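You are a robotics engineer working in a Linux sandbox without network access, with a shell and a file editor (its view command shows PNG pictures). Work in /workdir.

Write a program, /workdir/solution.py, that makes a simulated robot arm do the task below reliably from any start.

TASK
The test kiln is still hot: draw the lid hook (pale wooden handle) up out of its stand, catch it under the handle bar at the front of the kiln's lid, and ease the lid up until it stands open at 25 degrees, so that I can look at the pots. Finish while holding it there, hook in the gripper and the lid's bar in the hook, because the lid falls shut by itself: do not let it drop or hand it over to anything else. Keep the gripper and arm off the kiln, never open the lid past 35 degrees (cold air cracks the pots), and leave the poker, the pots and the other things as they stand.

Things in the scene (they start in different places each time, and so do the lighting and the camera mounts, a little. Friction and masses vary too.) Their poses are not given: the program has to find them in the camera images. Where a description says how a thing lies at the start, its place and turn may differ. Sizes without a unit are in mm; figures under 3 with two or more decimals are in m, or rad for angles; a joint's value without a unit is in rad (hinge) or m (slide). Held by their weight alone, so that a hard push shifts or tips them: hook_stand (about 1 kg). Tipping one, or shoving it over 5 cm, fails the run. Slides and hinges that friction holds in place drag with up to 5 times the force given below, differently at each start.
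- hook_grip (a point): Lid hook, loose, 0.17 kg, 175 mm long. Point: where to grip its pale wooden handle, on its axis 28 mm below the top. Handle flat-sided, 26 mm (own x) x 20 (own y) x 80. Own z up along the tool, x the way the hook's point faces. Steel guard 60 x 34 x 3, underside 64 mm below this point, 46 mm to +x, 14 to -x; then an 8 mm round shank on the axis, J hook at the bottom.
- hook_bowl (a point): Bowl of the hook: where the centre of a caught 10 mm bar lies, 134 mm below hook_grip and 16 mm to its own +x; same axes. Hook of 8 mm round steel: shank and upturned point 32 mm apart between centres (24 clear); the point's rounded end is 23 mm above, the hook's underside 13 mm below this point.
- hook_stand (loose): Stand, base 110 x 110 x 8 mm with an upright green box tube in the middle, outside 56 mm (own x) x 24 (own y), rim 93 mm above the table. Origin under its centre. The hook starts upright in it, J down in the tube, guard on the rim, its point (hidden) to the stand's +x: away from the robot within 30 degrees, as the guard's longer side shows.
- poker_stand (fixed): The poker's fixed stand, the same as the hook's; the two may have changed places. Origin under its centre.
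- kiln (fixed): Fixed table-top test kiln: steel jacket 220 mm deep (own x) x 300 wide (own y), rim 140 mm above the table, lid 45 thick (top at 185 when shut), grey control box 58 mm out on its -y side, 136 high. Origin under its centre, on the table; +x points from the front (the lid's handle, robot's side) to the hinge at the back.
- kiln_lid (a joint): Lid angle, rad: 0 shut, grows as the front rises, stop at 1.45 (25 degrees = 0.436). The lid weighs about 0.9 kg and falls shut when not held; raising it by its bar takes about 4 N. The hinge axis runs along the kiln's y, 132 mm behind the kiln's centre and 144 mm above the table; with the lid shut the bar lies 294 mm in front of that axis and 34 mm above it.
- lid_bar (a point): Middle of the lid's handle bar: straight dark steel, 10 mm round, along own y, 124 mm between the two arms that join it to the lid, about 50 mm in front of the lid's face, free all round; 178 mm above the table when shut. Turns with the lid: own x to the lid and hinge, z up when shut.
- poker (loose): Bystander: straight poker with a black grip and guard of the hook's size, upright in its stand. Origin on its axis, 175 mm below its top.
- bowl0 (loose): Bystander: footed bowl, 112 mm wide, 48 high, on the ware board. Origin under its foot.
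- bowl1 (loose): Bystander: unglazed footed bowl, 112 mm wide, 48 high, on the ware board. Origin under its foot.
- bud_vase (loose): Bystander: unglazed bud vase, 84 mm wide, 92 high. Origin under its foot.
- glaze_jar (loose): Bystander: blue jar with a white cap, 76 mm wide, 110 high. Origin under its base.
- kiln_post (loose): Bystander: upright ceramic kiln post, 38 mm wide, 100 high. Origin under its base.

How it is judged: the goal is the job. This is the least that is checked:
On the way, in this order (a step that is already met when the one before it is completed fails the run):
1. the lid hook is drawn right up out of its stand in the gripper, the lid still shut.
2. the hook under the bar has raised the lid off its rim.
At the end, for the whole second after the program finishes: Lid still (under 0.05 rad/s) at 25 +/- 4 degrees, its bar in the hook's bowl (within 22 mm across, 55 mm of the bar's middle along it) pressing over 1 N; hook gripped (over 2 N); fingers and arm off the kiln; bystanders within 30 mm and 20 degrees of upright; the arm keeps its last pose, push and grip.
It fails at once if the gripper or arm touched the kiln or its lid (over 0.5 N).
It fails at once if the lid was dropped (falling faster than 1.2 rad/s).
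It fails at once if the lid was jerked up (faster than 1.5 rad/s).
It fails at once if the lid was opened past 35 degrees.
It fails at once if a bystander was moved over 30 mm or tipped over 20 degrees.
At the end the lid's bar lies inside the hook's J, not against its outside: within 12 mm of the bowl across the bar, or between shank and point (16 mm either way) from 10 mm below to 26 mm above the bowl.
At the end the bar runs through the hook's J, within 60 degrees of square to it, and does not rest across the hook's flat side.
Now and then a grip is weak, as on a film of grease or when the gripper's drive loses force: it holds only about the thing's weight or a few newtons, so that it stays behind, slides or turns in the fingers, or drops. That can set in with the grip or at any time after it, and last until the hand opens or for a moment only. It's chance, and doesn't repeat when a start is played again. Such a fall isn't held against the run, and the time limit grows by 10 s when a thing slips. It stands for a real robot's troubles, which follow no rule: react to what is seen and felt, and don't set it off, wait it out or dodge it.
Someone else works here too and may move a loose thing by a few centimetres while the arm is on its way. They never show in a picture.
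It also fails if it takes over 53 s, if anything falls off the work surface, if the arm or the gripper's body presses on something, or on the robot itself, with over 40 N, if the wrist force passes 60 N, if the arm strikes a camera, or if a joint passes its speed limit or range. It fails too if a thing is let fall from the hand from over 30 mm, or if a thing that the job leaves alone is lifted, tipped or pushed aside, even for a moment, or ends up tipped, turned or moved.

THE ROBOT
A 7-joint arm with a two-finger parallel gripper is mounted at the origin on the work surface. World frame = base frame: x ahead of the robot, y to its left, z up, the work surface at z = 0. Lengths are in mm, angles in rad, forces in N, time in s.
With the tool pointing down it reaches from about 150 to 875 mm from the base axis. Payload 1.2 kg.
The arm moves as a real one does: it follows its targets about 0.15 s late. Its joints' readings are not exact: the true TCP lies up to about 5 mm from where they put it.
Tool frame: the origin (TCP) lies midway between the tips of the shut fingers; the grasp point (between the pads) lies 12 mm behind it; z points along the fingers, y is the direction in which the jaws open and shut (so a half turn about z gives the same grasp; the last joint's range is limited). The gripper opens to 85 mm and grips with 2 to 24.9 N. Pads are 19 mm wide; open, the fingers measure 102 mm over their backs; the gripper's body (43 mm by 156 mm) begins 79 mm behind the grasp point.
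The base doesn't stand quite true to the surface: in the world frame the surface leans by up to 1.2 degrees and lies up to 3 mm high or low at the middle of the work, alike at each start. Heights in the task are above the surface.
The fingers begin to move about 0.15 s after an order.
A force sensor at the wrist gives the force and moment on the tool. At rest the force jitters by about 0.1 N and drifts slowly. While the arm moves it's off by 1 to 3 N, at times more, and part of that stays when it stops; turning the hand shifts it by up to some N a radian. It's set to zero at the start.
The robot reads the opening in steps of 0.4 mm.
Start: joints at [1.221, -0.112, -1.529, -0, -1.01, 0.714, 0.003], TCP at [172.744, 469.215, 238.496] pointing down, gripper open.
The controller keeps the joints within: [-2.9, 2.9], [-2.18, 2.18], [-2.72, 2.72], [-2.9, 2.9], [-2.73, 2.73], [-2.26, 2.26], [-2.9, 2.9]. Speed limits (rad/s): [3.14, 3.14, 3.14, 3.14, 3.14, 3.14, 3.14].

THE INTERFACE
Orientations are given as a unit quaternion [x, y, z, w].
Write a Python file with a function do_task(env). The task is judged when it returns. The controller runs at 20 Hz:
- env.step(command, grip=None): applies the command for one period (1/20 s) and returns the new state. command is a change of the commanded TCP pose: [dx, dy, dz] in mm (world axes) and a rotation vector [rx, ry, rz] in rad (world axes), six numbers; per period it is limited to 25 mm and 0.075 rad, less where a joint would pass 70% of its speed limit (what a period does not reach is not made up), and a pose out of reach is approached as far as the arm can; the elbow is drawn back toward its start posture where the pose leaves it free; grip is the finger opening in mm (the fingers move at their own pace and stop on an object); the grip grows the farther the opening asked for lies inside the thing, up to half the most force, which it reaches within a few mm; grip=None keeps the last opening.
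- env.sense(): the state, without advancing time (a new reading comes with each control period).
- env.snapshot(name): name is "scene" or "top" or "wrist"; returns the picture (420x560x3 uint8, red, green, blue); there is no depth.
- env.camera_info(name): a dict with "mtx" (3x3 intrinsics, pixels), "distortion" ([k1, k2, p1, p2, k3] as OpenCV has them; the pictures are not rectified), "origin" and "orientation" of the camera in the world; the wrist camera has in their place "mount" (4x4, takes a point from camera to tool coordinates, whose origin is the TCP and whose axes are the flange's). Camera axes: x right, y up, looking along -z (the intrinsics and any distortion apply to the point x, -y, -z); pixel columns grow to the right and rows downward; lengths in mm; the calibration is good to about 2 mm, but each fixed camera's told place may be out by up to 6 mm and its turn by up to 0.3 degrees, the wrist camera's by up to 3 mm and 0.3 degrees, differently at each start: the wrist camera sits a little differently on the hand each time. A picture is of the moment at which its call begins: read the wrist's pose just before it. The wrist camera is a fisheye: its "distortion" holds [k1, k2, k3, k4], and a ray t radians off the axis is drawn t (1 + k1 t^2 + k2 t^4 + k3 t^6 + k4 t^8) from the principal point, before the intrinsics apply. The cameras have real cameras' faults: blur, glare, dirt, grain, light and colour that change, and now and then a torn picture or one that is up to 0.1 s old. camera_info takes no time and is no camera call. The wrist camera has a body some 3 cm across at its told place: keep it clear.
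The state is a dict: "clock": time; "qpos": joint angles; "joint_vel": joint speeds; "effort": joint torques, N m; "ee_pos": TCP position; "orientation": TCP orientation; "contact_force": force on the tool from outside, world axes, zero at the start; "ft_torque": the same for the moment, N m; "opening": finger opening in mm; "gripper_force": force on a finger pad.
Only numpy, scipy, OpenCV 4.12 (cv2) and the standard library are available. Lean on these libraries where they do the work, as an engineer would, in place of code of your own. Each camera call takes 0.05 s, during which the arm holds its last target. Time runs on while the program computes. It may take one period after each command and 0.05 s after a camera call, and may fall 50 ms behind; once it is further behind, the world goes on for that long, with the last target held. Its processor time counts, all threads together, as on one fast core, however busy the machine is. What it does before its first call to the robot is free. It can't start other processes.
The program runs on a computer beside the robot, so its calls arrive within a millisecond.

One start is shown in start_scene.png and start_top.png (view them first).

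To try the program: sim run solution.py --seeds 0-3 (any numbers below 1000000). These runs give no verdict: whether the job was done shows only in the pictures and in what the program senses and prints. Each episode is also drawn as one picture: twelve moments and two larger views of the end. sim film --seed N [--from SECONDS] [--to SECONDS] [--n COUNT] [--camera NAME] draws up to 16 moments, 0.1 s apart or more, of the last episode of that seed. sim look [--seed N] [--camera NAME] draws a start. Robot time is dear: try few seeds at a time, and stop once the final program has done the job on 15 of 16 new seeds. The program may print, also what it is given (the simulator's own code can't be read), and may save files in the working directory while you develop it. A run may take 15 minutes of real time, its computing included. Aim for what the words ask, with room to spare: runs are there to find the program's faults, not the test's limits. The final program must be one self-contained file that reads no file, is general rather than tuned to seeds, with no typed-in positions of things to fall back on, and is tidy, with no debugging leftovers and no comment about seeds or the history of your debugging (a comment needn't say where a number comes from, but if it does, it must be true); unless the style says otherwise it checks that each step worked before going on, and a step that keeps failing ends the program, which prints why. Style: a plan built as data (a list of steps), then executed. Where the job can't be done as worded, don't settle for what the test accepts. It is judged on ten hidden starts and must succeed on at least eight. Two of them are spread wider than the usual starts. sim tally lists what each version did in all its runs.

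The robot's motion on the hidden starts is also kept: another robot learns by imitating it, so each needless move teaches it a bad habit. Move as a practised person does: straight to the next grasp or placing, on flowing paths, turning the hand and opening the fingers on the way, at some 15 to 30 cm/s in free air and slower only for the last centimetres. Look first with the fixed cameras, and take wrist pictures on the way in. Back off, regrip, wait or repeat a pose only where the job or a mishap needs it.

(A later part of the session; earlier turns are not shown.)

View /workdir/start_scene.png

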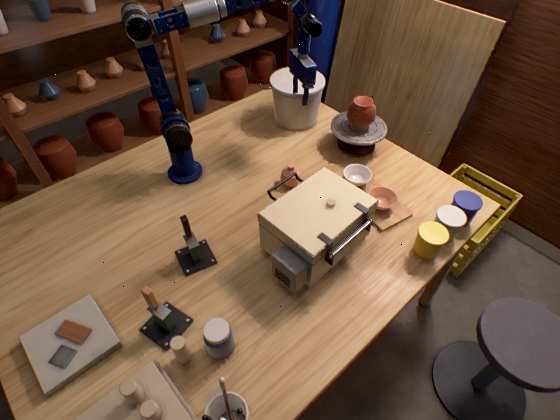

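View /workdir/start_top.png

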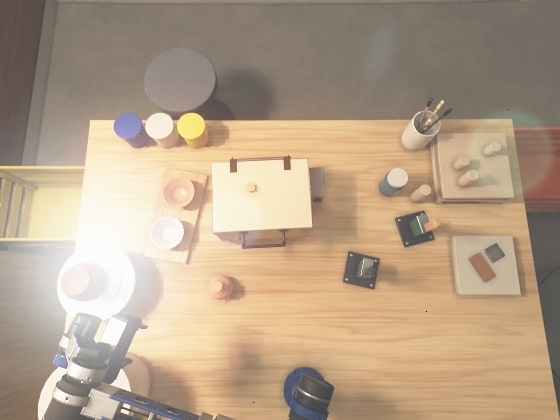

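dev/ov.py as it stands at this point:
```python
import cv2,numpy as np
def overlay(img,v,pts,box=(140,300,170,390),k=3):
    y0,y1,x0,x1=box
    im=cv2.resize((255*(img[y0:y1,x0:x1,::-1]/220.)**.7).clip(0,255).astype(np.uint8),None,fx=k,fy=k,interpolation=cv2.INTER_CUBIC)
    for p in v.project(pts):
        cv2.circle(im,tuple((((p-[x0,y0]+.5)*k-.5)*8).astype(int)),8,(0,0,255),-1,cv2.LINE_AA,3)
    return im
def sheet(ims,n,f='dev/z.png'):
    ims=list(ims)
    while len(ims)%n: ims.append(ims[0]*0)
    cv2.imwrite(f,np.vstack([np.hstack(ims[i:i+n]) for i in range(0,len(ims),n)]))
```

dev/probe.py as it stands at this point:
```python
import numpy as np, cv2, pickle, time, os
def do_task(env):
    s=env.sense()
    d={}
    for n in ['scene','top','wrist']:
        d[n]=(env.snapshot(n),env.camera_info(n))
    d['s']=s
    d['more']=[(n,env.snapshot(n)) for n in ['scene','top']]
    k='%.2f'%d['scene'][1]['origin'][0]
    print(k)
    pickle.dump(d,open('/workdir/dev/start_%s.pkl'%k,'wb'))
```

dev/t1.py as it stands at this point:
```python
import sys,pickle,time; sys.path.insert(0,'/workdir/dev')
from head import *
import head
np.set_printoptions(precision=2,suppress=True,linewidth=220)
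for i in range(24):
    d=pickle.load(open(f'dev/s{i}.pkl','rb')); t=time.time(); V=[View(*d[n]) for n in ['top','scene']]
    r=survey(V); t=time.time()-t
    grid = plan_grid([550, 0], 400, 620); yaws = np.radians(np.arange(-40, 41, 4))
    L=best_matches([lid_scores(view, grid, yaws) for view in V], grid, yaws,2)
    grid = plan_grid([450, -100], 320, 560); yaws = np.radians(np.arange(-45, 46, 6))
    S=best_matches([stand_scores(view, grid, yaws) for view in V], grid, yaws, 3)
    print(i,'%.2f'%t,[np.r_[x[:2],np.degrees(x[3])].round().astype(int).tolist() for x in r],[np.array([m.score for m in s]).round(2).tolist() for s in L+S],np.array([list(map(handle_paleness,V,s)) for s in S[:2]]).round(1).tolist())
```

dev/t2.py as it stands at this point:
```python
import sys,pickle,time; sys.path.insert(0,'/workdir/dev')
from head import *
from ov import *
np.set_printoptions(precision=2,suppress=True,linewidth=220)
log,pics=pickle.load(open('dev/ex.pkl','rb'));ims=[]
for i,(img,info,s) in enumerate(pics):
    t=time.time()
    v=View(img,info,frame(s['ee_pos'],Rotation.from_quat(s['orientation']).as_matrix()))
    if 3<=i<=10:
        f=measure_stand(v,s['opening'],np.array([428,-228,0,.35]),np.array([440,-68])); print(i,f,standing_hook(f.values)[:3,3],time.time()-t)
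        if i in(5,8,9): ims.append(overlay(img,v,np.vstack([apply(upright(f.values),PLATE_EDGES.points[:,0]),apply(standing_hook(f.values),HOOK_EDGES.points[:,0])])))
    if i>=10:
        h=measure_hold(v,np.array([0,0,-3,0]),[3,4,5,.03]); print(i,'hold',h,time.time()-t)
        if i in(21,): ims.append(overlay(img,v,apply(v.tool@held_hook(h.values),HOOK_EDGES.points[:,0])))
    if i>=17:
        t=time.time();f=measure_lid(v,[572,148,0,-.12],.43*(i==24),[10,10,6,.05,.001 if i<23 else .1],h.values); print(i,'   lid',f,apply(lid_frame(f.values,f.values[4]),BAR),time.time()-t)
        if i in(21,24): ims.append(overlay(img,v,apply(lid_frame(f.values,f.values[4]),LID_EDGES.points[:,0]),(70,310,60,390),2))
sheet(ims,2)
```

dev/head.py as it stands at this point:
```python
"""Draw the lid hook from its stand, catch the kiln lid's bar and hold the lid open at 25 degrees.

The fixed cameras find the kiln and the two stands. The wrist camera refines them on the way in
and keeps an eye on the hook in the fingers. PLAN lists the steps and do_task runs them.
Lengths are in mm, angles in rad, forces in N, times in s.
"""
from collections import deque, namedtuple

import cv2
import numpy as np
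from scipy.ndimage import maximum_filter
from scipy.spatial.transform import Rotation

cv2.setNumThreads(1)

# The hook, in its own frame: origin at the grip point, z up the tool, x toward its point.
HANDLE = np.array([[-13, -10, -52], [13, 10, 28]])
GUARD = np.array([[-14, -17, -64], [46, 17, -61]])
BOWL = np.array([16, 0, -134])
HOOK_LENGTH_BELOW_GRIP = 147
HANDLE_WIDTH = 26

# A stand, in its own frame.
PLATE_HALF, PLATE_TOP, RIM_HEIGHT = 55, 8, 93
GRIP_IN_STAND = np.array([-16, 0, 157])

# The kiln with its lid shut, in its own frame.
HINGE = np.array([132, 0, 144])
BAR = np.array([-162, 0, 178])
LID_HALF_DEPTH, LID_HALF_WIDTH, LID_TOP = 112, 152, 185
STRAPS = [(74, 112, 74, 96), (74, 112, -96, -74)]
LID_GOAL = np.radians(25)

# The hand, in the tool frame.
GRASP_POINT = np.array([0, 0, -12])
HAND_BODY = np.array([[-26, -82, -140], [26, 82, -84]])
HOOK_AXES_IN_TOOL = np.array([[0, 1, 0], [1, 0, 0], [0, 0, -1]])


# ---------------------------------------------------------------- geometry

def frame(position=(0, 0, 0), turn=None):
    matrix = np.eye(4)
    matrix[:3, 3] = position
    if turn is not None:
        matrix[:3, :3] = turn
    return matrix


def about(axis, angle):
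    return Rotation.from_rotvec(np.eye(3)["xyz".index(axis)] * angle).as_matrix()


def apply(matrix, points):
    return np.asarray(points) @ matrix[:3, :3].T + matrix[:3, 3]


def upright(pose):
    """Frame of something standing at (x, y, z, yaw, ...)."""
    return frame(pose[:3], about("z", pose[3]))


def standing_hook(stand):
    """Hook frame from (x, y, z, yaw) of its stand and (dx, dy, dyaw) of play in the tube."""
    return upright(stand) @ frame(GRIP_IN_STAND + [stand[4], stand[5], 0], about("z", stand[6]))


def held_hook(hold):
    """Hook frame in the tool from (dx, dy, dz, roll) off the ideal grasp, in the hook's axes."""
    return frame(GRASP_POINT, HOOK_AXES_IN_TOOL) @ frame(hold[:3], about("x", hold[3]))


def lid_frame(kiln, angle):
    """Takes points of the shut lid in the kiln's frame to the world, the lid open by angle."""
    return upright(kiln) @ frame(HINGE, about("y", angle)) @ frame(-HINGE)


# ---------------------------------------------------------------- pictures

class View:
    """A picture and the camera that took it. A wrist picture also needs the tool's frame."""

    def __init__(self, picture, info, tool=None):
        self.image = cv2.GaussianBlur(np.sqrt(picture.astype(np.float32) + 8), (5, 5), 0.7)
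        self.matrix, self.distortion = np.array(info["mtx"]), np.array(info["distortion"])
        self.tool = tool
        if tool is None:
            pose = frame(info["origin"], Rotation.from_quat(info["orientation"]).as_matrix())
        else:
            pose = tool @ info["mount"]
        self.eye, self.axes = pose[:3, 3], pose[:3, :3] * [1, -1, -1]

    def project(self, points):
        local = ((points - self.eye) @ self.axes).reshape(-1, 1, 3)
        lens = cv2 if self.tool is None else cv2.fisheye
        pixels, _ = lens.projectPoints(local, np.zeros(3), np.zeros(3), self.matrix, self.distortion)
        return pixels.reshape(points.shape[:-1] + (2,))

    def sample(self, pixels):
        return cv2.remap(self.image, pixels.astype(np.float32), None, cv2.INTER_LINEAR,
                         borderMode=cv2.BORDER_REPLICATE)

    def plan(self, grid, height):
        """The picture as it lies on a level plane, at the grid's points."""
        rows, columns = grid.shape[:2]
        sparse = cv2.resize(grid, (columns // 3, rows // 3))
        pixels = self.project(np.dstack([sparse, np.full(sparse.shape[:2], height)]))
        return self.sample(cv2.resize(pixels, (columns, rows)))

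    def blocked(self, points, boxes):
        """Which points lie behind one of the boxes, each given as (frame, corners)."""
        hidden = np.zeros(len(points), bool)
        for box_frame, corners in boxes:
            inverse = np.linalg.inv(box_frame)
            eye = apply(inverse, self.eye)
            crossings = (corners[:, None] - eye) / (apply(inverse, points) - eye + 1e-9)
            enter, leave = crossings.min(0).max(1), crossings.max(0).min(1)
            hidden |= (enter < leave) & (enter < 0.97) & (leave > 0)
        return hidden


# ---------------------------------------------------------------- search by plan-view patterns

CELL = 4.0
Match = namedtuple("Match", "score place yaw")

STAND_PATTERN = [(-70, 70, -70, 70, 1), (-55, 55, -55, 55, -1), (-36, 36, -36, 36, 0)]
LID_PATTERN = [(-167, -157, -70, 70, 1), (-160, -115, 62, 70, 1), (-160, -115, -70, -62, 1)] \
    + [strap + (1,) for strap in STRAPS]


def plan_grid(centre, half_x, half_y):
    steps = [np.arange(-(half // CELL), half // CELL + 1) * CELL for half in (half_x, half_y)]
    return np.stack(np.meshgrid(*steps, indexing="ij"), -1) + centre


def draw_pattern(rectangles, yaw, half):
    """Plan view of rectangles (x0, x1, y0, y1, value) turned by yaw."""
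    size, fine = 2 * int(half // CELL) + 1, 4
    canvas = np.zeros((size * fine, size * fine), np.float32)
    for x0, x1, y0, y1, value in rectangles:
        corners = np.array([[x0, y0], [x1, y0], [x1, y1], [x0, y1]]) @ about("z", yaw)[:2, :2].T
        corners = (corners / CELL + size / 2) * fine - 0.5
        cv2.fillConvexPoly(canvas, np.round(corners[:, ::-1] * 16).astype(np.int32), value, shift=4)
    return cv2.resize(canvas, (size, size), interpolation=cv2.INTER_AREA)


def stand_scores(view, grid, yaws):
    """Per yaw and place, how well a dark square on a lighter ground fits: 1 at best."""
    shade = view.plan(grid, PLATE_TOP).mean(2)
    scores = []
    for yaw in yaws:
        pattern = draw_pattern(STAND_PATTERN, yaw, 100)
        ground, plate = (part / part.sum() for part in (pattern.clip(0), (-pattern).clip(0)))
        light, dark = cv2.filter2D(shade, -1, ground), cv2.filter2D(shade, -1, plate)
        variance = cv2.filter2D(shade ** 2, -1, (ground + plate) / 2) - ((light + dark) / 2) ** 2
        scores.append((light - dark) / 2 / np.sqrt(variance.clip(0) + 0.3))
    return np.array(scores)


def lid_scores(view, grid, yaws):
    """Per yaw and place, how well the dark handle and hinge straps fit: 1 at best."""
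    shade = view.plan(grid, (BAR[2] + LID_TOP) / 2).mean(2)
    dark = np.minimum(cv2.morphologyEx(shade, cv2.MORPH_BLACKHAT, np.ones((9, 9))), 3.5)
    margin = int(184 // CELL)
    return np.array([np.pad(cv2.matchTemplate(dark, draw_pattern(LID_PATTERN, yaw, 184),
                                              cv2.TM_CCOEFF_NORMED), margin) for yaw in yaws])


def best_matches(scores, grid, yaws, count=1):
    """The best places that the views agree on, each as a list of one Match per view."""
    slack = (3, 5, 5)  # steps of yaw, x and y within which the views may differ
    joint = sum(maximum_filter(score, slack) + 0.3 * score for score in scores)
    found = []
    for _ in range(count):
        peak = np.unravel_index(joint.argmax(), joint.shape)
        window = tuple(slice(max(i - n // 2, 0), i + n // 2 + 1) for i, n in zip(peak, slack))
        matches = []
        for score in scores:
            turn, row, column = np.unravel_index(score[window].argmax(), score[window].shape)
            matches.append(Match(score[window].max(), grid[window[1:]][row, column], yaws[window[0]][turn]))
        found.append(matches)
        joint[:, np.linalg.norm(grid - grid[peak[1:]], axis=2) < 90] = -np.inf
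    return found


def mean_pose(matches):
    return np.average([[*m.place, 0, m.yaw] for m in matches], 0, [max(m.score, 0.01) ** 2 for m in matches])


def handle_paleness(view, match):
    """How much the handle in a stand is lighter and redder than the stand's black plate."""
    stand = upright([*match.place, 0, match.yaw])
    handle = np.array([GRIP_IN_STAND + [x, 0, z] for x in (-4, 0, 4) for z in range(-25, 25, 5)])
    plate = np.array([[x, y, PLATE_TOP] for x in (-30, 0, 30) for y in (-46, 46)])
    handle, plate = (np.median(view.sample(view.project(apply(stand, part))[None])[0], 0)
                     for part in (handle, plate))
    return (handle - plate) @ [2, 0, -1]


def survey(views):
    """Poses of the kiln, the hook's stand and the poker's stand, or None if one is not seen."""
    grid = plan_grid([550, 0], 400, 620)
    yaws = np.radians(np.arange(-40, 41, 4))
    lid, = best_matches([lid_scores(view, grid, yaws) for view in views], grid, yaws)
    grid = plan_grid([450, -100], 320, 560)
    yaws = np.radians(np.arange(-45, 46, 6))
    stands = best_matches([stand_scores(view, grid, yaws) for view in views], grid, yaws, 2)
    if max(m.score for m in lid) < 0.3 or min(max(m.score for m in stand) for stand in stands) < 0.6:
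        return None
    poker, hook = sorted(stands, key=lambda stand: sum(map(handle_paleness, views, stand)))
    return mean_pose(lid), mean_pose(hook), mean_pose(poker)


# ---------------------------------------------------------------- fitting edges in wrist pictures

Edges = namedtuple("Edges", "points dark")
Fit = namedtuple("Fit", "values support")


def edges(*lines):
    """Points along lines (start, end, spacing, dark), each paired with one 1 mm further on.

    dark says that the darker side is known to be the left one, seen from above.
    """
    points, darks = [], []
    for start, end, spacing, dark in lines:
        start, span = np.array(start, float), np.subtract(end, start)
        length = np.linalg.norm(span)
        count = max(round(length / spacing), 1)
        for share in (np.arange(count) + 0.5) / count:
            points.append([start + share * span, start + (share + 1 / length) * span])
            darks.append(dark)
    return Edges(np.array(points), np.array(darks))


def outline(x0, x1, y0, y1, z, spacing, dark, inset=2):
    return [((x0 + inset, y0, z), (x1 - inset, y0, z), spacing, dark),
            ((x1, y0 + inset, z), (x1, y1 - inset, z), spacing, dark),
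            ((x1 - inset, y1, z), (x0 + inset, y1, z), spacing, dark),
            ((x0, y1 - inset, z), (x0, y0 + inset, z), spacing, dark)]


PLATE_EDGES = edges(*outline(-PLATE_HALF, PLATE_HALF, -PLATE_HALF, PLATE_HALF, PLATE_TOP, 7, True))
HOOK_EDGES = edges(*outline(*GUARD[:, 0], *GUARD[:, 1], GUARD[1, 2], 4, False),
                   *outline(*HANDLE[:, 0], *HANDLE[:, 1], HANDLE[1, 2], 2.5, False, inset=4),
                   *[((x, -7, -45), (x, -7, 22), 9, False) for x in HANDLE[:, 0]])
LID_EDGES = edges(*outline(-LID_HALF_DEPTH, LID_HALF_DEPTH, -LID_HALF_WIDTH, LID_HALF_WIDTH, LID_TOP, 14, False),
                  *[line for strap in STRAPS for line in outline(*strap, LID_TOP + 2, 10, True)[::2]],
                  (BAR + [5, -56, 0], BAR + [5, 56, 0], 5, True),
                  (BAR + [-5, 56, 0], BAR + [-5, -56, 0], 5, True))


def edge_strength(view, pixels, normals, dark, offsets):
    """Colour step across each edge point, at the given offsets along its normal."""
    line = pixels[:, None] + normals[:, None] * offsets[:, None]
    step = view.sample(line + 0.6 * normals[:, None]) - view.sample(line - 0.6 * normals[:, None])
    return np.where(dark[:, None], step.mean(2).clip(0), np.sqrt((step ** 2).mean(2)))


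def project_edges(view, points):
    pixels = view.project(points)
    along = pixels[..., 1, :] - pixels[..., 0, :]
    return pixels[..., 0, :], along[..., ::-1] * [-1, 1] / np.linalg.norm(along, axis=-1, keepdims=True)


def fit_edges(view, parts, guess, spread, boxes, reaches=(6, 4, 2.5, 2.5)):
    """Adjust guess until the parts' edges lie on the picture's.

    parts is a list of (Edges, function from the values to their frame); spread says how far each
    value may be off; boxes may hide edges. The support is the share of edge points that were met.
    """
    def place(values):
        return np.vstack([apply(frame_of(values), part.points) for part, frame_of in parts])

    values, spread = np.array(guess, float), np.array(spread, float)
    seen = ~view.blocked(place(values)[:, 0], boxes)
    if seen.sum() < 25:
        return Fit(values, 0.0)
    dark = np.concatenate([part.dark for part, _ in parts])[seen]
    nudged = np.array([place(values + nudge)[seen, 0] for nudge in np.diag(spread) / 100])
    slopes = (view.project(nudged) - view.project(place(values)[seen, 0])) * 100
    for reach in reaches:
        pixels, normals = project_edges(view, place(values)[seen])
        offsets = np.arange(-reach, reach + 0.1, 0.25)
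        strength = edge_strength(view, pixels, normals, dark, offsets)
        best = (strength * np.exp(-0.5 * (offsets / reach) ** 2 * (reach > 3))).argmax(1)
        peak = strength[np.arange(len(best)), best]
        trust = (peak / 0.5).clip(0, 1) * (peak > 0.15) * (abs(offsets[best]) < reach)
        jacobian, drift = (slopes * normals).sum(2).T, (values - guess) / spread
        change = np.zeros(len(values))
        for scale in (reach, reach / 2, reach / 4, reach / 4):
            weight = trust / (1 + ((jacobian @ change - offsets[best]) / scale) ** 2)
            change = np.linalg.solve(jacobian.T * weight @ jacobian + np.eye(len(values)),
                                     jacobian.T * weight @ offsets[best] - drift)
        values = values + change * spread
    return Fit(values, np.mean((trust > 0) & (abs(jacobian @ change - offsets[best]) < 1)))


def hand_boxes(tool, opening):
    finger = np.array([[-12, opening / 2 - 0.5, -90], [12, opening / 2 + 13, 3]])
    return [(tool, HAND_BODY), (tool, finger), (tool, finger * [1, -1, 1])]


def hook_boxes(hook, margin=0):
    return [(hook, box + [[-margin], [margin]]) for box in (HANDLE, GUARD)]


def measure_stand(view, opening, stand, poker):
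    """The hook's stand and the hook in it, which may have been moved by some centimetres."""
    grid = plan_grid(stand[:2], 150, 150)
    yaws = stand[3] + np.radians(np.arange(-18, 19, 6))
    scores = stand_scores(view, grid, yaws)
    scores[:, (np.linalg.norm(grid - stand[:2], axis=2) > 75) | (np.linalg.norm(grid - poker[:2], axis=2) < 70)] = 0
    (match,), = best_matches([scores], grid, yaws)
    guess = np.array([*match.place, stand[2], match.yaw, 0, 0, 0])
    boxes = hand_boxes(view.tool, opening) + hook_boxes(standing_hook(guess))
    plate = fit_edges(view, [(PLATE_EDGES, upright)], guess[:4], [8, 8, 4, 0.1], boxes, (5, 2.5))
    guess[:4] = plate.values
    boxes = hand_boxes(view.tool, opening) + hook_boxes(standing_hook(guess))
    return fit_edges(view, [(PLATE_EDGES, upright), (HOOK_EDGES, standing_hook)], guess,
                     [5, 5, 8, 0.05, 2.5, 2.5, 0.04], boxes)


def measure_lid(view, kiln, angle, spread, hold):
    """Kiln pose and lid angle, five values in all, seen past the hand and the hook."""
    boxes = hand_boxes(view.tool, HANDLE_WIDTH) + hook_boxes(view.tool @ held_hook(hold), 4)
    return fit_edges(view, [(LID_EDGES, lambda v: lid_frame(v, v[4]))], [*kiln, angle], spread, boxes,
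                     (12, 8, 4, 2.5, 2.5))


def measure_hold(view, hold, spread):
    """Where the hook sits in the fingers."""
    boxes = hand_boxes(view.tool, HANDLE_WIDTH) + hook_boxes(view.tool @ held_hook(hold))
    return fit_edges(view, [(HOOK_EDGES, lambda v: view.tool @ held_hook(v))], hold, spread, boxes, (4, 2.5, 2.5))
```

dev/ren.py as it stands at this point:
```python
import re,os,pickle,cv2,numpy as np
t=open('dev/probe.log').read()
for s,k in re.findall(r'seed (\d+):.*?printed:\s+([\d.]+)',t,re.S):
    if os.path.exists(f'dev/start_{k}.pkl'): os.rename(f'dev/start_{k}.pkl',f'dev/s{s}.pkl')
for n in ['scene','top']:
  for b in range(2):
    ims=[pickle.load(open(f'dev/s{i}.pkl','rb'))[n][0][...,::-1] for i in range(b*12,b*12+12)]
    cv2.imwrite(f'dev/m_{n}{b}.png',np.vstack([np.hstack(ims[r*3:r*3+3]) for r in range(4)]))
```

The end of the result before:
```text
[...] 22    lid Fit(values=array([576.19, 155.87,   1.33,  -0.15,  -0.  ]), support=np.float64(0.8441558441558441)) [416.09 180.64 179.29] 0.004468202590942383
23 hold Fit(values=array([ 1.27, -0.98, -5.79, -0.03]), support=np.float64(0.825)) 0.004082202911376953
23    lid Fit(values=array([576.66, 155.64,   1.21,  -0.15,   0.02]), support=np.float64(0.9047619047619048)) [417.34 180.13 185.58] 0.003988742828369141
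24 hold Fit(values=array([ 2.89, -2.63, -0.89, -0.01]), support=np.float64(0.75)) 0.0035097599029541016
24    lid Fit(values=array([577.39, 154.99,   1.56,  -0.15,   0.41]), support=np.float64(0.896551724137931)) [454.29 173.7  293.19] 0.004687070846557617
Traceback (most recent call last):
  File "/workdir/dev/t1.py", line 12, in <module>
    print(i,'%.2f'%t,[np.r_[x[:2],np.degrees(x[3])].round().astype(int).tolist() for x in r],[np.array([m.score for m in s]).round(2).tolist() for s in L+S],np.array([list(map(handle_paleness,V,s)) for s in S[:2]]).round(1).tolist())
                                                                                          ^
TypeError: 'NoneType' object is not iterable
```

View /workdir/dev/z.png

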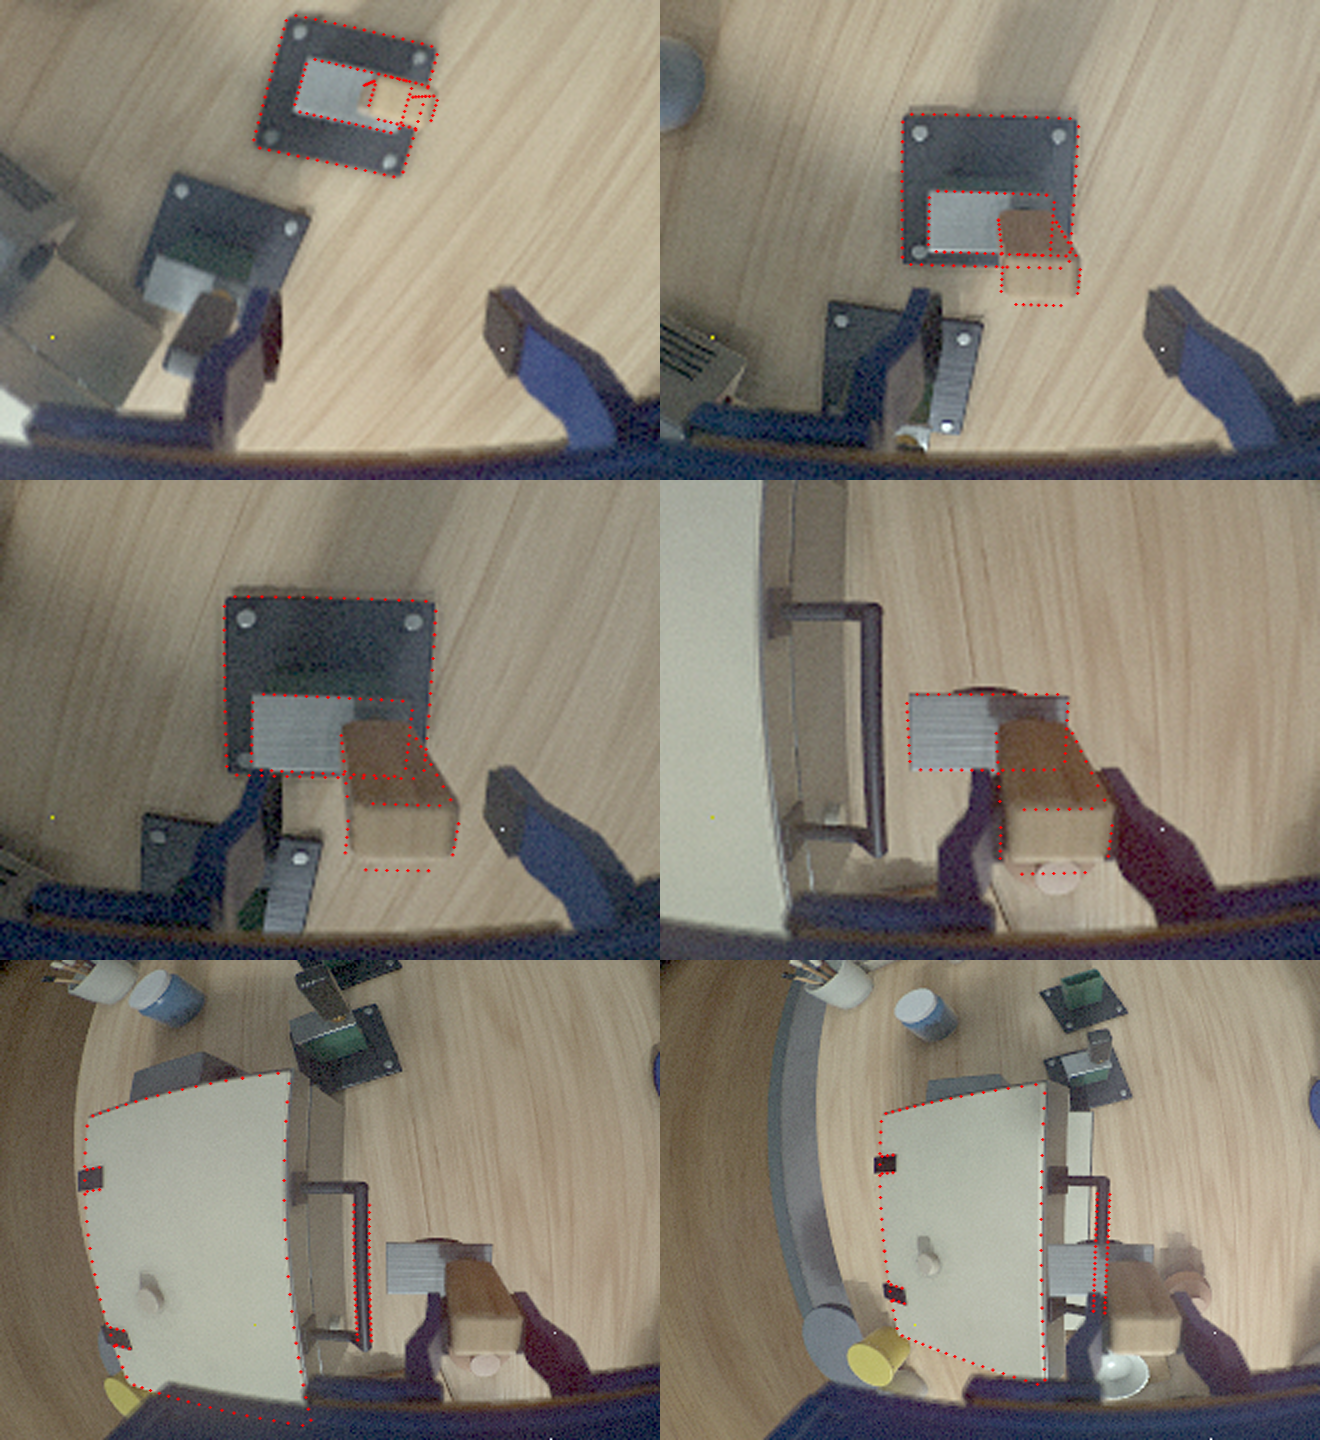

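```bash
cd /workdir; cat > dev/t3.py <<'E'
import sys,pickle,time; sys.path.insert(0,'/workdir/dev')
from head import *
from ov import *
np.set_printoptions(precision=2,suppress=True,linewidth=220)
log,pics=pickle.load(open('dev/ex.pkl','rb'));ims=[]
G=edges(*outline(*GUARD[:, 0], *GUARD[:, 1], GUARD[1, 2], 3, False))
for i in (3,4,5,6,7,8,9,10):
    img,info,s=pics[i]
    v=View(img,info,frame(s['ee_pos'],Rotation.from_quat(s['orientation']).as_matrix()))
    g=np.array([430,-228,0,.32,0,0,0])
    f=fit_edges(v,[(PLATE_EDGES,upright),(G,standing_hook)],g,[5,5,8,.05,3,3,.04],hand_boxes(v.tool,s['opening'])+hook_boxes(standing_hook(g)))
    H=standing_hook(f.values); print(f,apply(np.linalg.inv(H),v.eye))
    x,y=np.meshgrid(np.arange(25,-25,-.125),np.arange(-35,25,.125))
    im=v.sample(v.project(apply(H,np.dstack([x,y,x*0+28]))))
    im=(im[...,::-1]*20).clip(0,255).astype(np.uint8).copy()
    cv2.rectangle(im,(12*8,25*8),(38*8,45*8),(0,0,255),1); ims.append(im)
sheet(ims,4)
E
python3 dev/t3.py; sed -i 's/r=survey(V);/r=survey(V) or [];/; s/\.round(2)\.tolist/.astype(float).round(2).tolist/; s/range(24)/range(14,24)/' dev/t1.py; python3 dev/t1.py
```

View /workdir/dev/z.png

```text
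Fit(values=array([ 430.28, -224.5 ,   -2.57,    0.31,   -2.02,   -1.64,    0.  ]), support=np.float64(0.6952380952380952)) [ 61.04 325.72 249.82]
Fit(values=array([ 429.79, -226.45,   -1.48,    0.31,   -0.81,   -0.11,   -0.  ]), support=np.float64(0.9555555555555556)) [ 49.19 143.91 252.31]
Fit(values=array([ 430.4 , -227.87,   -0.22,    0.32,   -0.65,    1.27,   -0.  ]), support=np.float64(0.9797979797979798)) [ 30.02   8.17 255.5 ]
Fit(values=array([ 430.58, -228.  ,   -0.66,    0.32,   -1.22,    1.09,   -0.  ]), support=np.float64(0.968421052631579)) [ 19.52 -60.05 259.92]
Fit(values=array([ 430.42, -228.23,   -1.11,    0.33,   -0.78,    1.25,    0.  ]), support=np.float64(0.9583333333333334)) [ 20.15 -63.13 260.79]
Fit(values=array([ 430.47, -228.01,   -2.81,    0.32,   -0.29,    0.94,    0.01]), support=np.float64(0.967741935483871)) [ 18.49 -63.78 207.91]
Fit(values=array([ 430.7 , -227.68,   -1.95,    0.33,   -0.71,    0.55,    0.  ]), support=np.float64(0.9759036144578314)) [ 19.16 -63.48 146.73]
Fit(values=array([ 430.69, -227.7 ,   -1.77,    0.32,    0.2 ,    0.61,    0.01]), support=np.float64(0.9518072289156626)) [ 17.84 -63.62 146.44]
14 0.51 [] [[0.56, 0.39], [0.34, 0.17], [0.72, 0.75], [0.6, 0.58], [0.47, 0.48]] [[0.9, -0.1], [9.0, 7.8]]
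15 0.52 [[597, 159, 5], [442, -158, 27], [539, -335, 42]] [[0.48, 0.37], [0.23, 0.26], [0.68, 0.67], [0.7, 0.61], [0.49, 0.41]] [[8.1, 5.0], [0.2, -0.4]]
16 0.45 [] [[0.58, 0.35], [0.26, 0.22], [0.53, 0.36], [0.56, 0.33], [0.4, 0.46]] [[1.0, 0.6], [2.2, -0.4]]
17 0.45 [[644, 115, -4], [425, -106, 9], [376, -316, 3]] [[0.58, 0.22], [0.21, 0.24], [0.83, 0.77], [0.61, 0.81], [0.44, 0.47]] [[9.4, 5.9], [0.1, 0.6]]
18 0.45 [[627, 186, -10], [434, -210, 3], [450, -396, -9]] [[0.56, 0.47], [0.25, 0.25], [0.77, 0.81], [0.78, 0.77], [0.48, 0.38]] [[1.5, 0.3], [8.0, 7.8]]
19 0.60 [[536, 194, -12], [490, -180, 3], [438, -394, -30]] [[0.5, 0.48], [0.34, 0.2], [0.83, 0.8], [0.74, 0.77], [0.62, 0.35]] [[1.0, 0.8], [8.6, 6.8]]
20 0.46 [[604, 71, 1], [404, -190, 30], [416, -328, -15]] [[0.62, 0.41], [0.26, 0.23], [0.69, 0.74], [0.68, 0.73], [0.63, 0.57]] [[1.8, 1.9], [8.7, 4.7]]
21 0.45 [[633, 221, -11], [568, -104, -21], [490, -371, 27]] [[0.49, 0.35], [0.23, 0.31], [0.87, 0.71], [0.75, 0.69], [0.48, 0.39]] [[1.0, -0.2], [9.8, 3.1]]
22 0.44 [[572, 138, 14], [399, -256, 27], [432, -66, 17]] [[0.4, 0.34], [0.42, 0.24], [0.87, 0.58], [0.59, 0.75], [0.5, 0.43]] [[0.2, 3.1], [3.6, 3.5]]
23 0.44 [[627, 140, -12], [358, -270, -15], [490, -80, 15]] [[0.58, 0.27], [0.25, 0.23], [0.8, 0.88], [0.75, 0.7], [0.54, 0.38]] [[5.3, 5.8], [-0.7, 1.0]]
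```

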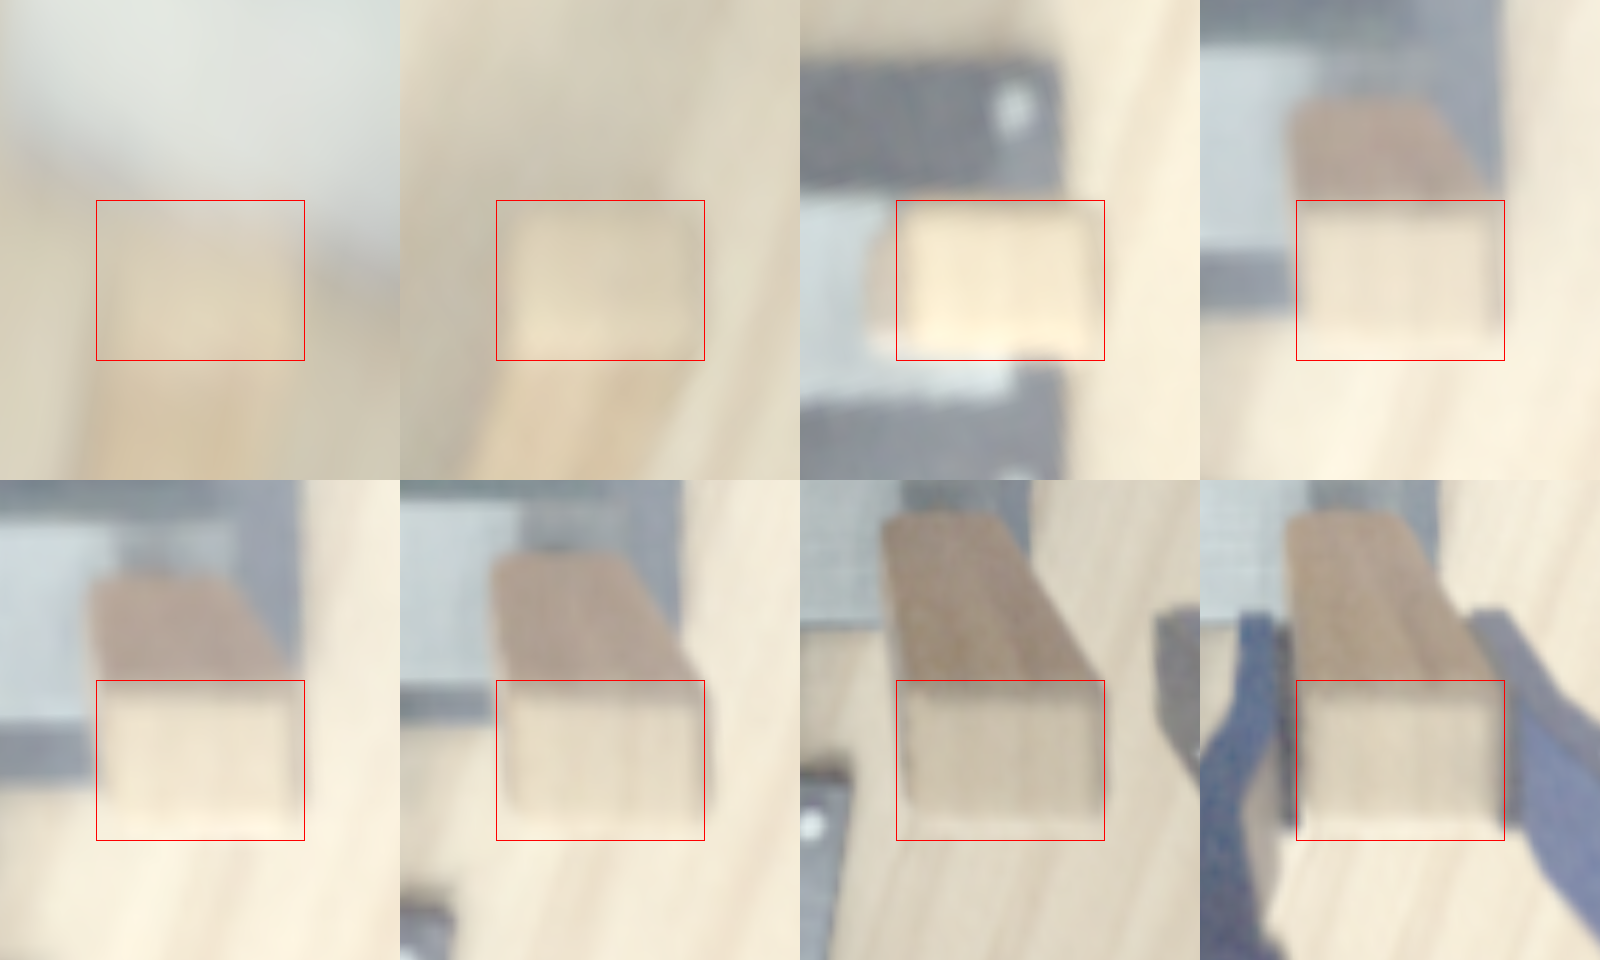

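```bash
cd /workdir; sim run dev/probe.py --seeds 24-47 > dev/probe.log; python3 dev/ren.py
python3 - <<'E'
s=open('dev/head.py').read()
a=s.index('def mean_pose'); b=s.index('# ---------------------------------------------------------------- fitting edges')
s=s[:a]+s[b:]
s=s.replace('''                   *outline(*HANDLE[:, 0], *HANDLE[:, 1], HANDLE[1, 2], 2.5, False, inset=4),
''','''                   *[((-9, y, z), (9, y, z), 2.5, False) for y, z in [(-7.7, 28), (7.5, 28), (-9, -51)]],
''').replace("def outline(x0, x1, y0, y1, z, spacing, dark, inset=2):\n","def outline(x0, x1, y0, y1, z, spacing, dark):\n    inset = 2\n")
s=s.replace('''def fit_edges(view, parts, guess, spread, boxes, reaches=(6, 4, 2.5, 2.5)):''','''def fit_edges(view, parts, guess, spread, boxes, reaches=(6, 4, 2.5, 2.5), contrast=0.5):''')
s=s.replace("(peak / 0.5).clip(0, 1) * (peak > 0.15)","(peak / contrast).clip(0, 1) * (peak > 0.15)")
s=s.replace("np.mean((trust > 0) & (abs(jacobian @ change - offsets[best]) < 1))","np.mean(trust * (abs(jacobian @ change - offsets[best]) < 1))")
s+='''

# ---------------------------------------------------------------- the first look

def confirm(views, candidates, part, boxes_of):
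    """Each candidate fitted to the edges in each fixed view, the best supported first."""
    fitted = []
    for matches in candidates:
        poses = [[*match.place, 0, match.yaw] for match in matches]
        fitted.append([fit_edges(view, [(part, upright)], pose, [10, 10, 1, 0.1], boxes_of(pose), (4, 2.5, 2), 1.5)
                       for view, pose in zip(views, poses)])
    return sorted(fitted, key=lambda fits: -sum(fit.support for fit in fits))


def mean_pose(fits):
    return np.average([fit.values for fit in fits], 0, [fit.support ** 2 + 1e-6 for fit in fits])


def handle_paleness(view, fit):
    """How much the handle in a stand is lighter and redder than the stand's black plate."""
    handle = np.array([GRIP_IN_STAND + [x, 0, z] for x in (-4, 0, 4) for z in range(-25, 25, 5)])
    plate = np.array([[x, y, PLATE_TOP] for x in (-30, 0, 30) for y in (-46, 46)])
    handle, plate = (np.median(view.sample(view.project(apply(upright(fit.values), part))[None])[0], 0)
                     for part in (handle, plate))
    return (handle - plate) @ [2, 0, -1]


def survey(views):
    """Poses of the kiln, the hook's stand and the poker's stand, or None if one is not seen."""
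    grid, yaws = plan_grid([550, 0], 400, 620), np.radians(np.arange(-40, 41, 4))
    candidates = best_matches([lid_scores(view, grid, yaws) for view in views], grid, yaws, 5)
    lid = confirm(views, candidates, LID_EDGES, lambda pose: [])[0]
    grid, yaws = plan_grid([450, -100], 320, 560), np.radians(np.arange(-45, 46, 6))
    candidates = best_matches([stand_scores(view, grid, yaws) for view in views], grid, yaws, 8)
    stands = confirm(views, candidates, PLATE_EDGES, lambda pose: hook_boxes(standing_hook([*pose, 0, 0, 0])))[:2]
    if min(max(fit.support for fit in fits) for fits in [lid, *stands]) < 0.45:
        return None
    poker, hook = sorted(stands, key=lambda fits: sum(map(handle_paleness, views, fits)))
    return mean_pose(lid), mean_pose(hook), mean_pose(poker)
'''
open('dev/head.py','w').write(s)
E
cat > dev/t1.py <<'E'
import sys,pickle,time; sys.path.insert(0,'/workdir/dev')
from head import *
import head
np.set_printoptions(precision=2,suppress=True,linewidth=220)
c=head.confirm; L=[]
def cf(*a): r=c(*a); L.append(r); return r
head.confirm=cf
for i in range(48):
    d=pickle.load(open(f'dev/s{i}.pkl','rb')); t=time.time(); V=[View(*d[n]) for n in ['top','scene']]
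    L.clear(); r=survey(V) or []; t=time.time()-t
    f=lambda fs:' '.join('%.2f/%.2f'%(a.support,b.support) for a,b in fs)
    print(i,'%.2f'%t,[np.r_[x[:2],np.degrees(x[3])].round().astype(int).tolist() for x in r],f(L[0][:2]),'|',f(L[1][:3]),np.array([list(map(handle_paleness,V,s)) for s in L[1][:2]]).astype(float).round(1).tolist(),(L[0][0][0].values-L[0][0][1].values)[:2].round())
E
python3 dev/t1.py; python3 dev/t2.py | grep hold
```

```text
0 0.71 [[656, 67, -16], [339, -357, 13], [445, -89, -33]] 0.80/0.86 0.21/0.14 | 0.99/0.94 0.88/0.98 0.48/0.43 [[-0.1, -0.0], [7.7, 6.8]] [ 2. -2.]
1 0.63 [[583, 71, 15], [517, -431, -5], [384, -298, -7]] 0.37/0.85 0.12/0.20 | 0.99/0.97 0.98/0.95 0.51/0.30 [[0.2, 0.9], [9.0, 9.3]] [-2. 12.]
2 0.58 [[582, 188, -13], [528, -250, -26], [449, -63, 4]] 0.95/0.89 0.14/0.17 | 1.00/0.97 1.00/0.96 0.45/0.39 [[10.3, 7.0], [2.2, 4.5]] [ 6. -2.]
3 0.56 [[594, -23, 3], [372, -315, -19], [401, -161, -9]] 0.92/0.85 0.30/0.14 | 1.00/1.00 0.95/0.56 0.52/0.42 [[9.2, 6.7], [0.3, -0.8]] [-4. -1.]
4 0.56 [[634, 230, -14], [531, -389, -19], [443, -76, 30]] 0.94/0.82 0.23/0.25 | 0.98/0.96 0.98/0.89 0.40/0.36 [[0.6, 1.5], [7.4, 5.5]] [ 2. -2.]
5 0.62 [[606, 209, -7], [505, -220, -26], [505, -348, -15]] 0.74/0.76 0.13/0.20 | 0.95/0.91 0.93/0.87 0.52/0.38 [[7.7, 5.5], [0.4, -1.5]] [-4.  3.]
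6 0.54 [[605, 161, -4], [512, -104, -10], [371, -420, 26]] 0.88/0.83 0.20/0.14 | 1.00/0.96 0.94/0.83 0.42/0.31 [[1.6, -0.6], [9.1, 2.9]] [-0.  1.]
7 0.54 [[570, 152, -9], [427, -226, 19], [439, -67, 10]] 0.94/0.85 0.25/0.24 | 1.00/0.95 1.00/0.92 0.53/0.44 [[9.0, 6.7], [1.8, 1.4]] [-2. -3.]
8 0.54 [[640, 69, 9], [481, -142, -7], [327, -375, -29]] 0.92/0.87 0.27/0.15 | 1.00/0.98 0.97/0.89 0.52/0.45 [[9.6, 6.8], [1.4, 1.0]] [-13.   3.]
9 0.56 [[634, 63, 9], [526, -223, 24], [357, -276, -23]] 0.77/0.90 0.29/0.11 | 1.00/1.00 0.99/0.98 0.47/0.41 [[2.0, 1.7], [8.4, 9.4]] [6. 0.]
10 0.56 [[583, 210, -1], [542, -386, -11], [448, -238, 1]] 0.96/0.92 0.14/0.15 | 1.00/0.98 1.00/0.94 0.58/0.39 [[1.6, 0.6], [9.9, 4.4]] [-8. -3.]
11 0.57 [[578, 12, -15], [471, -270, -21], [490, -420, -6]] 0.77/0.89 0.12/0.23 | 0.66/0.92 0.76/0.76 0.28/0.36 [[5.2, 7.0], [1.4, 0.2]] [-7.  8.]
12 0.53 [[639, 158, -10], [460, -249, -22], [434, -119, 3]] 0.72/0.80 0.17/0.14 | 0.88/0.90 0.96/0.71 0.49/0.35 [[8.8, 7.1], [1.2, 1.5]] [-12.  11.]
13 0.54 [[658, 41, -8], [434, -369, -28], [419, -204, -9]] 0.79/0.88 0.16/0.18 | 0.89/0.98 0.92/0.90 0.46/0.40 [[1.2, 1.5], [7.9, 7.3]] [3. 7.]
14 0.52 [[625, 93, 12], [533, -189, 12], [513, -399, -5]] 0.78/0.87 0.21/0.14 | 0.95/0.94 0.91/0.92 0.48/0.46 [[1.2, 0.3], [9.0, 8.6]] [1. 0.]
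15 0.53 [[594, 159, 4], [443, -155, 25], [539, -334, 42]] 0.68/0.75 0.14/0.16 | 0.89/0.95 0.89/0.81 0.50/0.30 [[0.5, -0.1], [8.2, 6.1]] [-5.  1.]
16 0.60 [[572, 107, 4], [561, -339, -11], [562, -220, -16]] 0.70/0.59 0.21/0.11 | 0.73/0.48 0.76/0.43 0.40/0.21 [[7.9, 5.2], [2.1, -0.3]] [-15.  -5.]
17 0.53 [[646, 114, -4], [427, -103, 6], [378, -316, 6]] 0.94/0.80 0.24/0.16 | 1.00/0.96 0.52/0.98 0.46/0.40 [[9.9, 6.3], [0.1, 0.5]] [-13.   6.]
18 0.52 [[625, 190, -13], [433, -211, 4], [451, -395, -11]] 0.77/0.83 0.21/0.11 | 1.00/0.95 0.94/0.98 0.48/0.36 [[8.1, 7.8], [1.8, 0.6]] [-8.  0.]
19 0.53 [[534, 197, -14], [489, -179, 2], [439, -393, -29]] 0.81/0.87 0.20/0.17 | 0.99/0.96 0.96/0.95 0.41/0.35 [[0.9, 1.4], [8.6, 7.2]] [6. 4.]
20 0.58 [[604, 73, 1], [402, -187, 28], [415, -328, -13]] 0.90/0.85 0.18/0.12 | 0.97/0.95 0.95/0.95 0.34/0.50 [[8.4, 6.0], [1.7, 2.0]] [-7.  0.]
21 0.54 [[632, 225, -13], [568, -102, -22], [491, -370, 27]] 0.97/0.59 0.25/0.12 | 1.00/0.74 1.00/0.68 0.40/0.21 [[1.1, -0.3], [9.8, 3.1]] [7. 4.]
22 0.51 [[568, 139, 14], [397, -250, 26], [431, -62, 15]] 0.69/0.80 0.29/0.13 | 1.00/0.71 0.68/0.91 0.37/0.29 [[0.0, 3.6], [3.5, 4.5]] [-3. -2.]
23 0.52 [[627, 142, -13], [359, -269, -16], [487, -79, 14]] 0.92/0.76 0.13/0.11 | 0.93/0.98 0.96/0.94 0.44/0.34 [[5.3, 5.8], [-0.1, 1.1]] [-1. -3.]
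24 0.53 [[586, 172, 0], [359, -268, -23], [530, -88, 11]] 0.92/0.83 0.22/0.15 | 1.00/0.96 0.99/0.87 0.37/0.31 [[9.4, 6.3], [3.3, 1.3]] [-9.  8.]
25 0.54 [[588, 141, -4], [419, -418, 16], [498, -145, -38]] 0.70/0.75 0.12/0.14 | 0.92/0.77 0.58/0.36 0.46/0.20 [[7.2, 8.7], [3.7, 3.7]] [-12.   6.]
26 0.53 [[606, 146, 7], [470, -75, -19], [562, -325, 0]] 0.72/0.63 0.14/0.27 | 0.93/0.91 0.96/0.84 0.50/0.41 [[10.4, 6.4], [0.7, -1.6]] [-10.   2.]
27 0.54 [[628, 194, -6], [486, -333, -17], [557, -131, -4]] 0.93/0.61 0.09/0.17 | 0.98/0.96 0.90/0.97 0.51/0.48 [[9.0, 5.9], [1.1, 1.3]] [-6.  0.]
28 0.54 [[647, 124, -15], [470, -311, 26], [428, -71, 40]] 0.93/0.83 0.21/0.31 | 1.00/0.96 0.98/0.95 0.40/0.35 [[0.3, -0.2], [7.8, 6.4]] [-2. -1.]
29 0.53 [[623, 21, -8], [524, -243, -7], [388, -202, -11]] 0.91/0.72 0.24/0.11 | 1.00/0.84 0.95/0.82 0.43/0.29 [[0.5, -0.8], [8.7, 3.8]] [-8.  5.]
30 0.53 [[621, 12, 3], [439, -178, -22], [380, -346, 5]] 0.78/0.90 0.21/0.20 | 0.98/0.96 0.97/0.96 0.44/0.27 [[1.0, 1.9], [9.6, 8.9]] [-17.  -1.]
31 0.53 [[656, 106, -1], [458, -320, -18], [444, -173, 28]] 0.90/0.80 0.14/0.13 | 0.94/0.98 1.00/0.90 0.52/0.43 [[8.9, 6.2], [0.6, -0.2]] [5. 5.]
32 0.53 [[577, 202, -6], [569, -155, 10], [427, -277, 1]] 0.91/0.87 0.16/0.17 | 0.91/0.97 0.75/0.96 0.38/0.37 [[0.8, -0.8], [7.6, 5.4]] [1. 9.]
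33 0.52 [[637, 141, -8], [489, -345, 2], [424, -103, -7]] 0.94/0.68 0.24/0.24 | 1.00/1.00 1.00/0.98 0.53/0.45 [[0.0, 0.6], [8.5, 3.4]] [-4.  2.]
34 0.52 [[585, 111, 5], [454, -239, 23], [353, -385, -1]] 0.93/0.82 0.17/0.09 | 0.99/0.98 0.97/0.98 0.34/0.50 [[-0.1, 0.8], [7.9, 5.3]] [-1. -2.]
35 0.54 [[637, -24, -8], [476, -368, 10], [412, -135, -7]] 0.90/0.85 0.19/0.16 | 0.96/0.94 1.00/0.54 0.45/0.36 [[8.7, 6.3], [1.6, 2.4]] [-4.  7.]
36 0.53 [[585, 218, -3], [432, -345, 21], [555, -136, 21]] 0.85/0.84 0.14/0.14 | 0.92/0.85 0.86/0.87 0.47/0.40 [[8.5, 7.5], [2.3, 0.5]] [-7. -4.]
37 0.53 [[601, 167, 6], [344, -391, -25], [536, -111, 27]] 0.89/0.79 0.09/0.20 | 0.99/0.95 0.99/0.94 0.41/0.47 [[1.4, 1.3], [5.1, 5.8]] [-11.   6.]
38 0.50 [[650, -10, 4], [403, -277, -1], [380, -415, -25]] 0.78/0.62 0.12/0.11 | 0.98/0.63 0.87/0.74 0.37/0.36 [[10.2, 5.8], [1.9, -0.4]] [5. 7.]
39 0.52 [[607, 158, -6], [533, -173, -15], [569, -351, 19]] 0.94/0.89 0.13/0.14 | 0.98/0.81 0.48/0.79 0.35/0.31 [[2.2, -0.6], [5.3, 3.7]] [-8. -4.]
40 0.52 [[591, 231, -14], [388, -274, -9], [546, -330, -9]] 0.89/0.84 0.17/0.11 | 1.00/0.91 1.00/0.90 0.50/0.41 [[6.8, 4.7], [0.9, 1.0]] [ -9. -15.]
41 0.53 [[576, 266, 10], [510, -294, 6], [321, -302, 17]] 0.87/0.90 0.10/0.14 | 1.00/0.98 0.98/0.86 0.45/0.39 [[7.4, 5.5], [-0.0, 1.7]] [-1. -2.]
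42 0.53 [[653, 36, 6], [478, -278, 16], [439, -92, 41]] 0.72/0.83 0.17/0.18 | 0.95/0.95 0.91/0.63 0.50/0.42 [[9.5, 9.8], [0.7, 0.0]] [-4. -4.]
43 0.53 [[654, -31, 11], [421, -311, -13], [440, -98, 40]] 0.87/0.82 0.14/0.13 | 1.00/0.92 0.99/0.44 0.52/0.37 [[10.4, 4.8], [0.4, -0.9]] [-2. -1.]
44 0.51 [[576, 109, 15], [441, -374, -9], [416, -108, -2]] 0.81/0.78 0.20/0.12 | 0.98/0.85 0.99/0.84 0.50/0.38 [[1.5, 2.7], [10.1, 5.1]] [-3.  2.]
45 0.52 [[623, 213, 10], [429, -199, 5], [396, -372, 25]] 0.91/0.89 0.17/0.15 | 0.98/0.95 0.87/0.90 0.43/0.33 [[6.7, 5.1], [1.4, -0.0]] [ 9. -8.]
46 0.51 [[586, 99, 4], [364, -424, 15], [383, -299, -1]] 0.88/0.90 0.21/0.18 | 0.86/0.92 0.84/0.90 0.41/0.35 [[8.8, 7.4], [1.3, -0.6]] [-5.  0.]
47 0.51 [[606, 113, -13], [554, -359, 21], [528, -193, 19]] 0.92/0.72 0.19/0.17 | 0.96/0.97 0.95/0.97 0.37/0.37 [[1.7, 1.8], [8.2, 7.0]] [ 0. 10.]
10 hold Fit(values=array([ 1.25, -2.51, -5.19,  0.  ]), support=np.float32(0.93117577)) 0.025377988815307617
11 hold Fit(values=array([ 1.27, -2.48, -5.27,  0.  ]), support=np.float32(0.9350373)) 0.0030181407928466797
12 hold Fit(values=array([ 0.98, -2.49, -5.26,  0.  ]), support=np.float32(0.88354385)) 0.002904176712036133
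13 hold Fit(values=array([ 1.09, -3.26, -3.51,  0.01]), support=np.float32(0.89034253)) 0.0027344226837158203
14 hold Fit(values=array([ 1.08, -3.27, -3.47,  0.01]), support=np.float32(0.8622867)) 0.0027408599853515625
15 hold Fit(values=array([ 1.09, -3.25, -3.42,  0.01]), support=np.float32(0.93135446)) 0.0027260780334472656
16 hold Fit(values=array([ 1.22, -2.83, -4.39,  0.01]), support=np.float32(0.85505605)) 0.0027740001678466797
17 hold Fit(values=array([ 1.22, -2.45, -5.37,  0.  ]), support=np.float32(0.8720038)) 0.002629518508911133
18 hold Fit(values=array([ 1.53, -3.24, -3.9 ,  0.  ]), support=np.float32(0.72815037)) 0.002821683883666992
19 hold Fit(values=array([ 1.14, -3.01, -5.03, -0.01]), support=np.float32(0.82299334)) 0.0026924610137939453
20 hold Fit(values=array([ 1.25, -2.74, -5.44, -0.  ]), support=np.float32(0.8471284)) 0.002754688262939453
21 hold Fit(values=array([ 1.36, -3.01, -4.35,  0.  ]), support=np.float32(0.82563835)) 0.0027697086334228516
22 hold Fit(values=array([ 0.79, -2.7 , -5.19,  0.  ]), support=np.float32(0.85925364)) 0.003422260284423828
23 hold Fit(values=array([ 1.26, -2.41, -5.9 , -0.  ]), support=np.float32(0.7864866)) 0.0032439231872558594
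24 hold Fit(values=array([ 2.41, -4.68,  0.46,  0.02]), support=np.float32(0.71318287)) 0.0027618408203125
```

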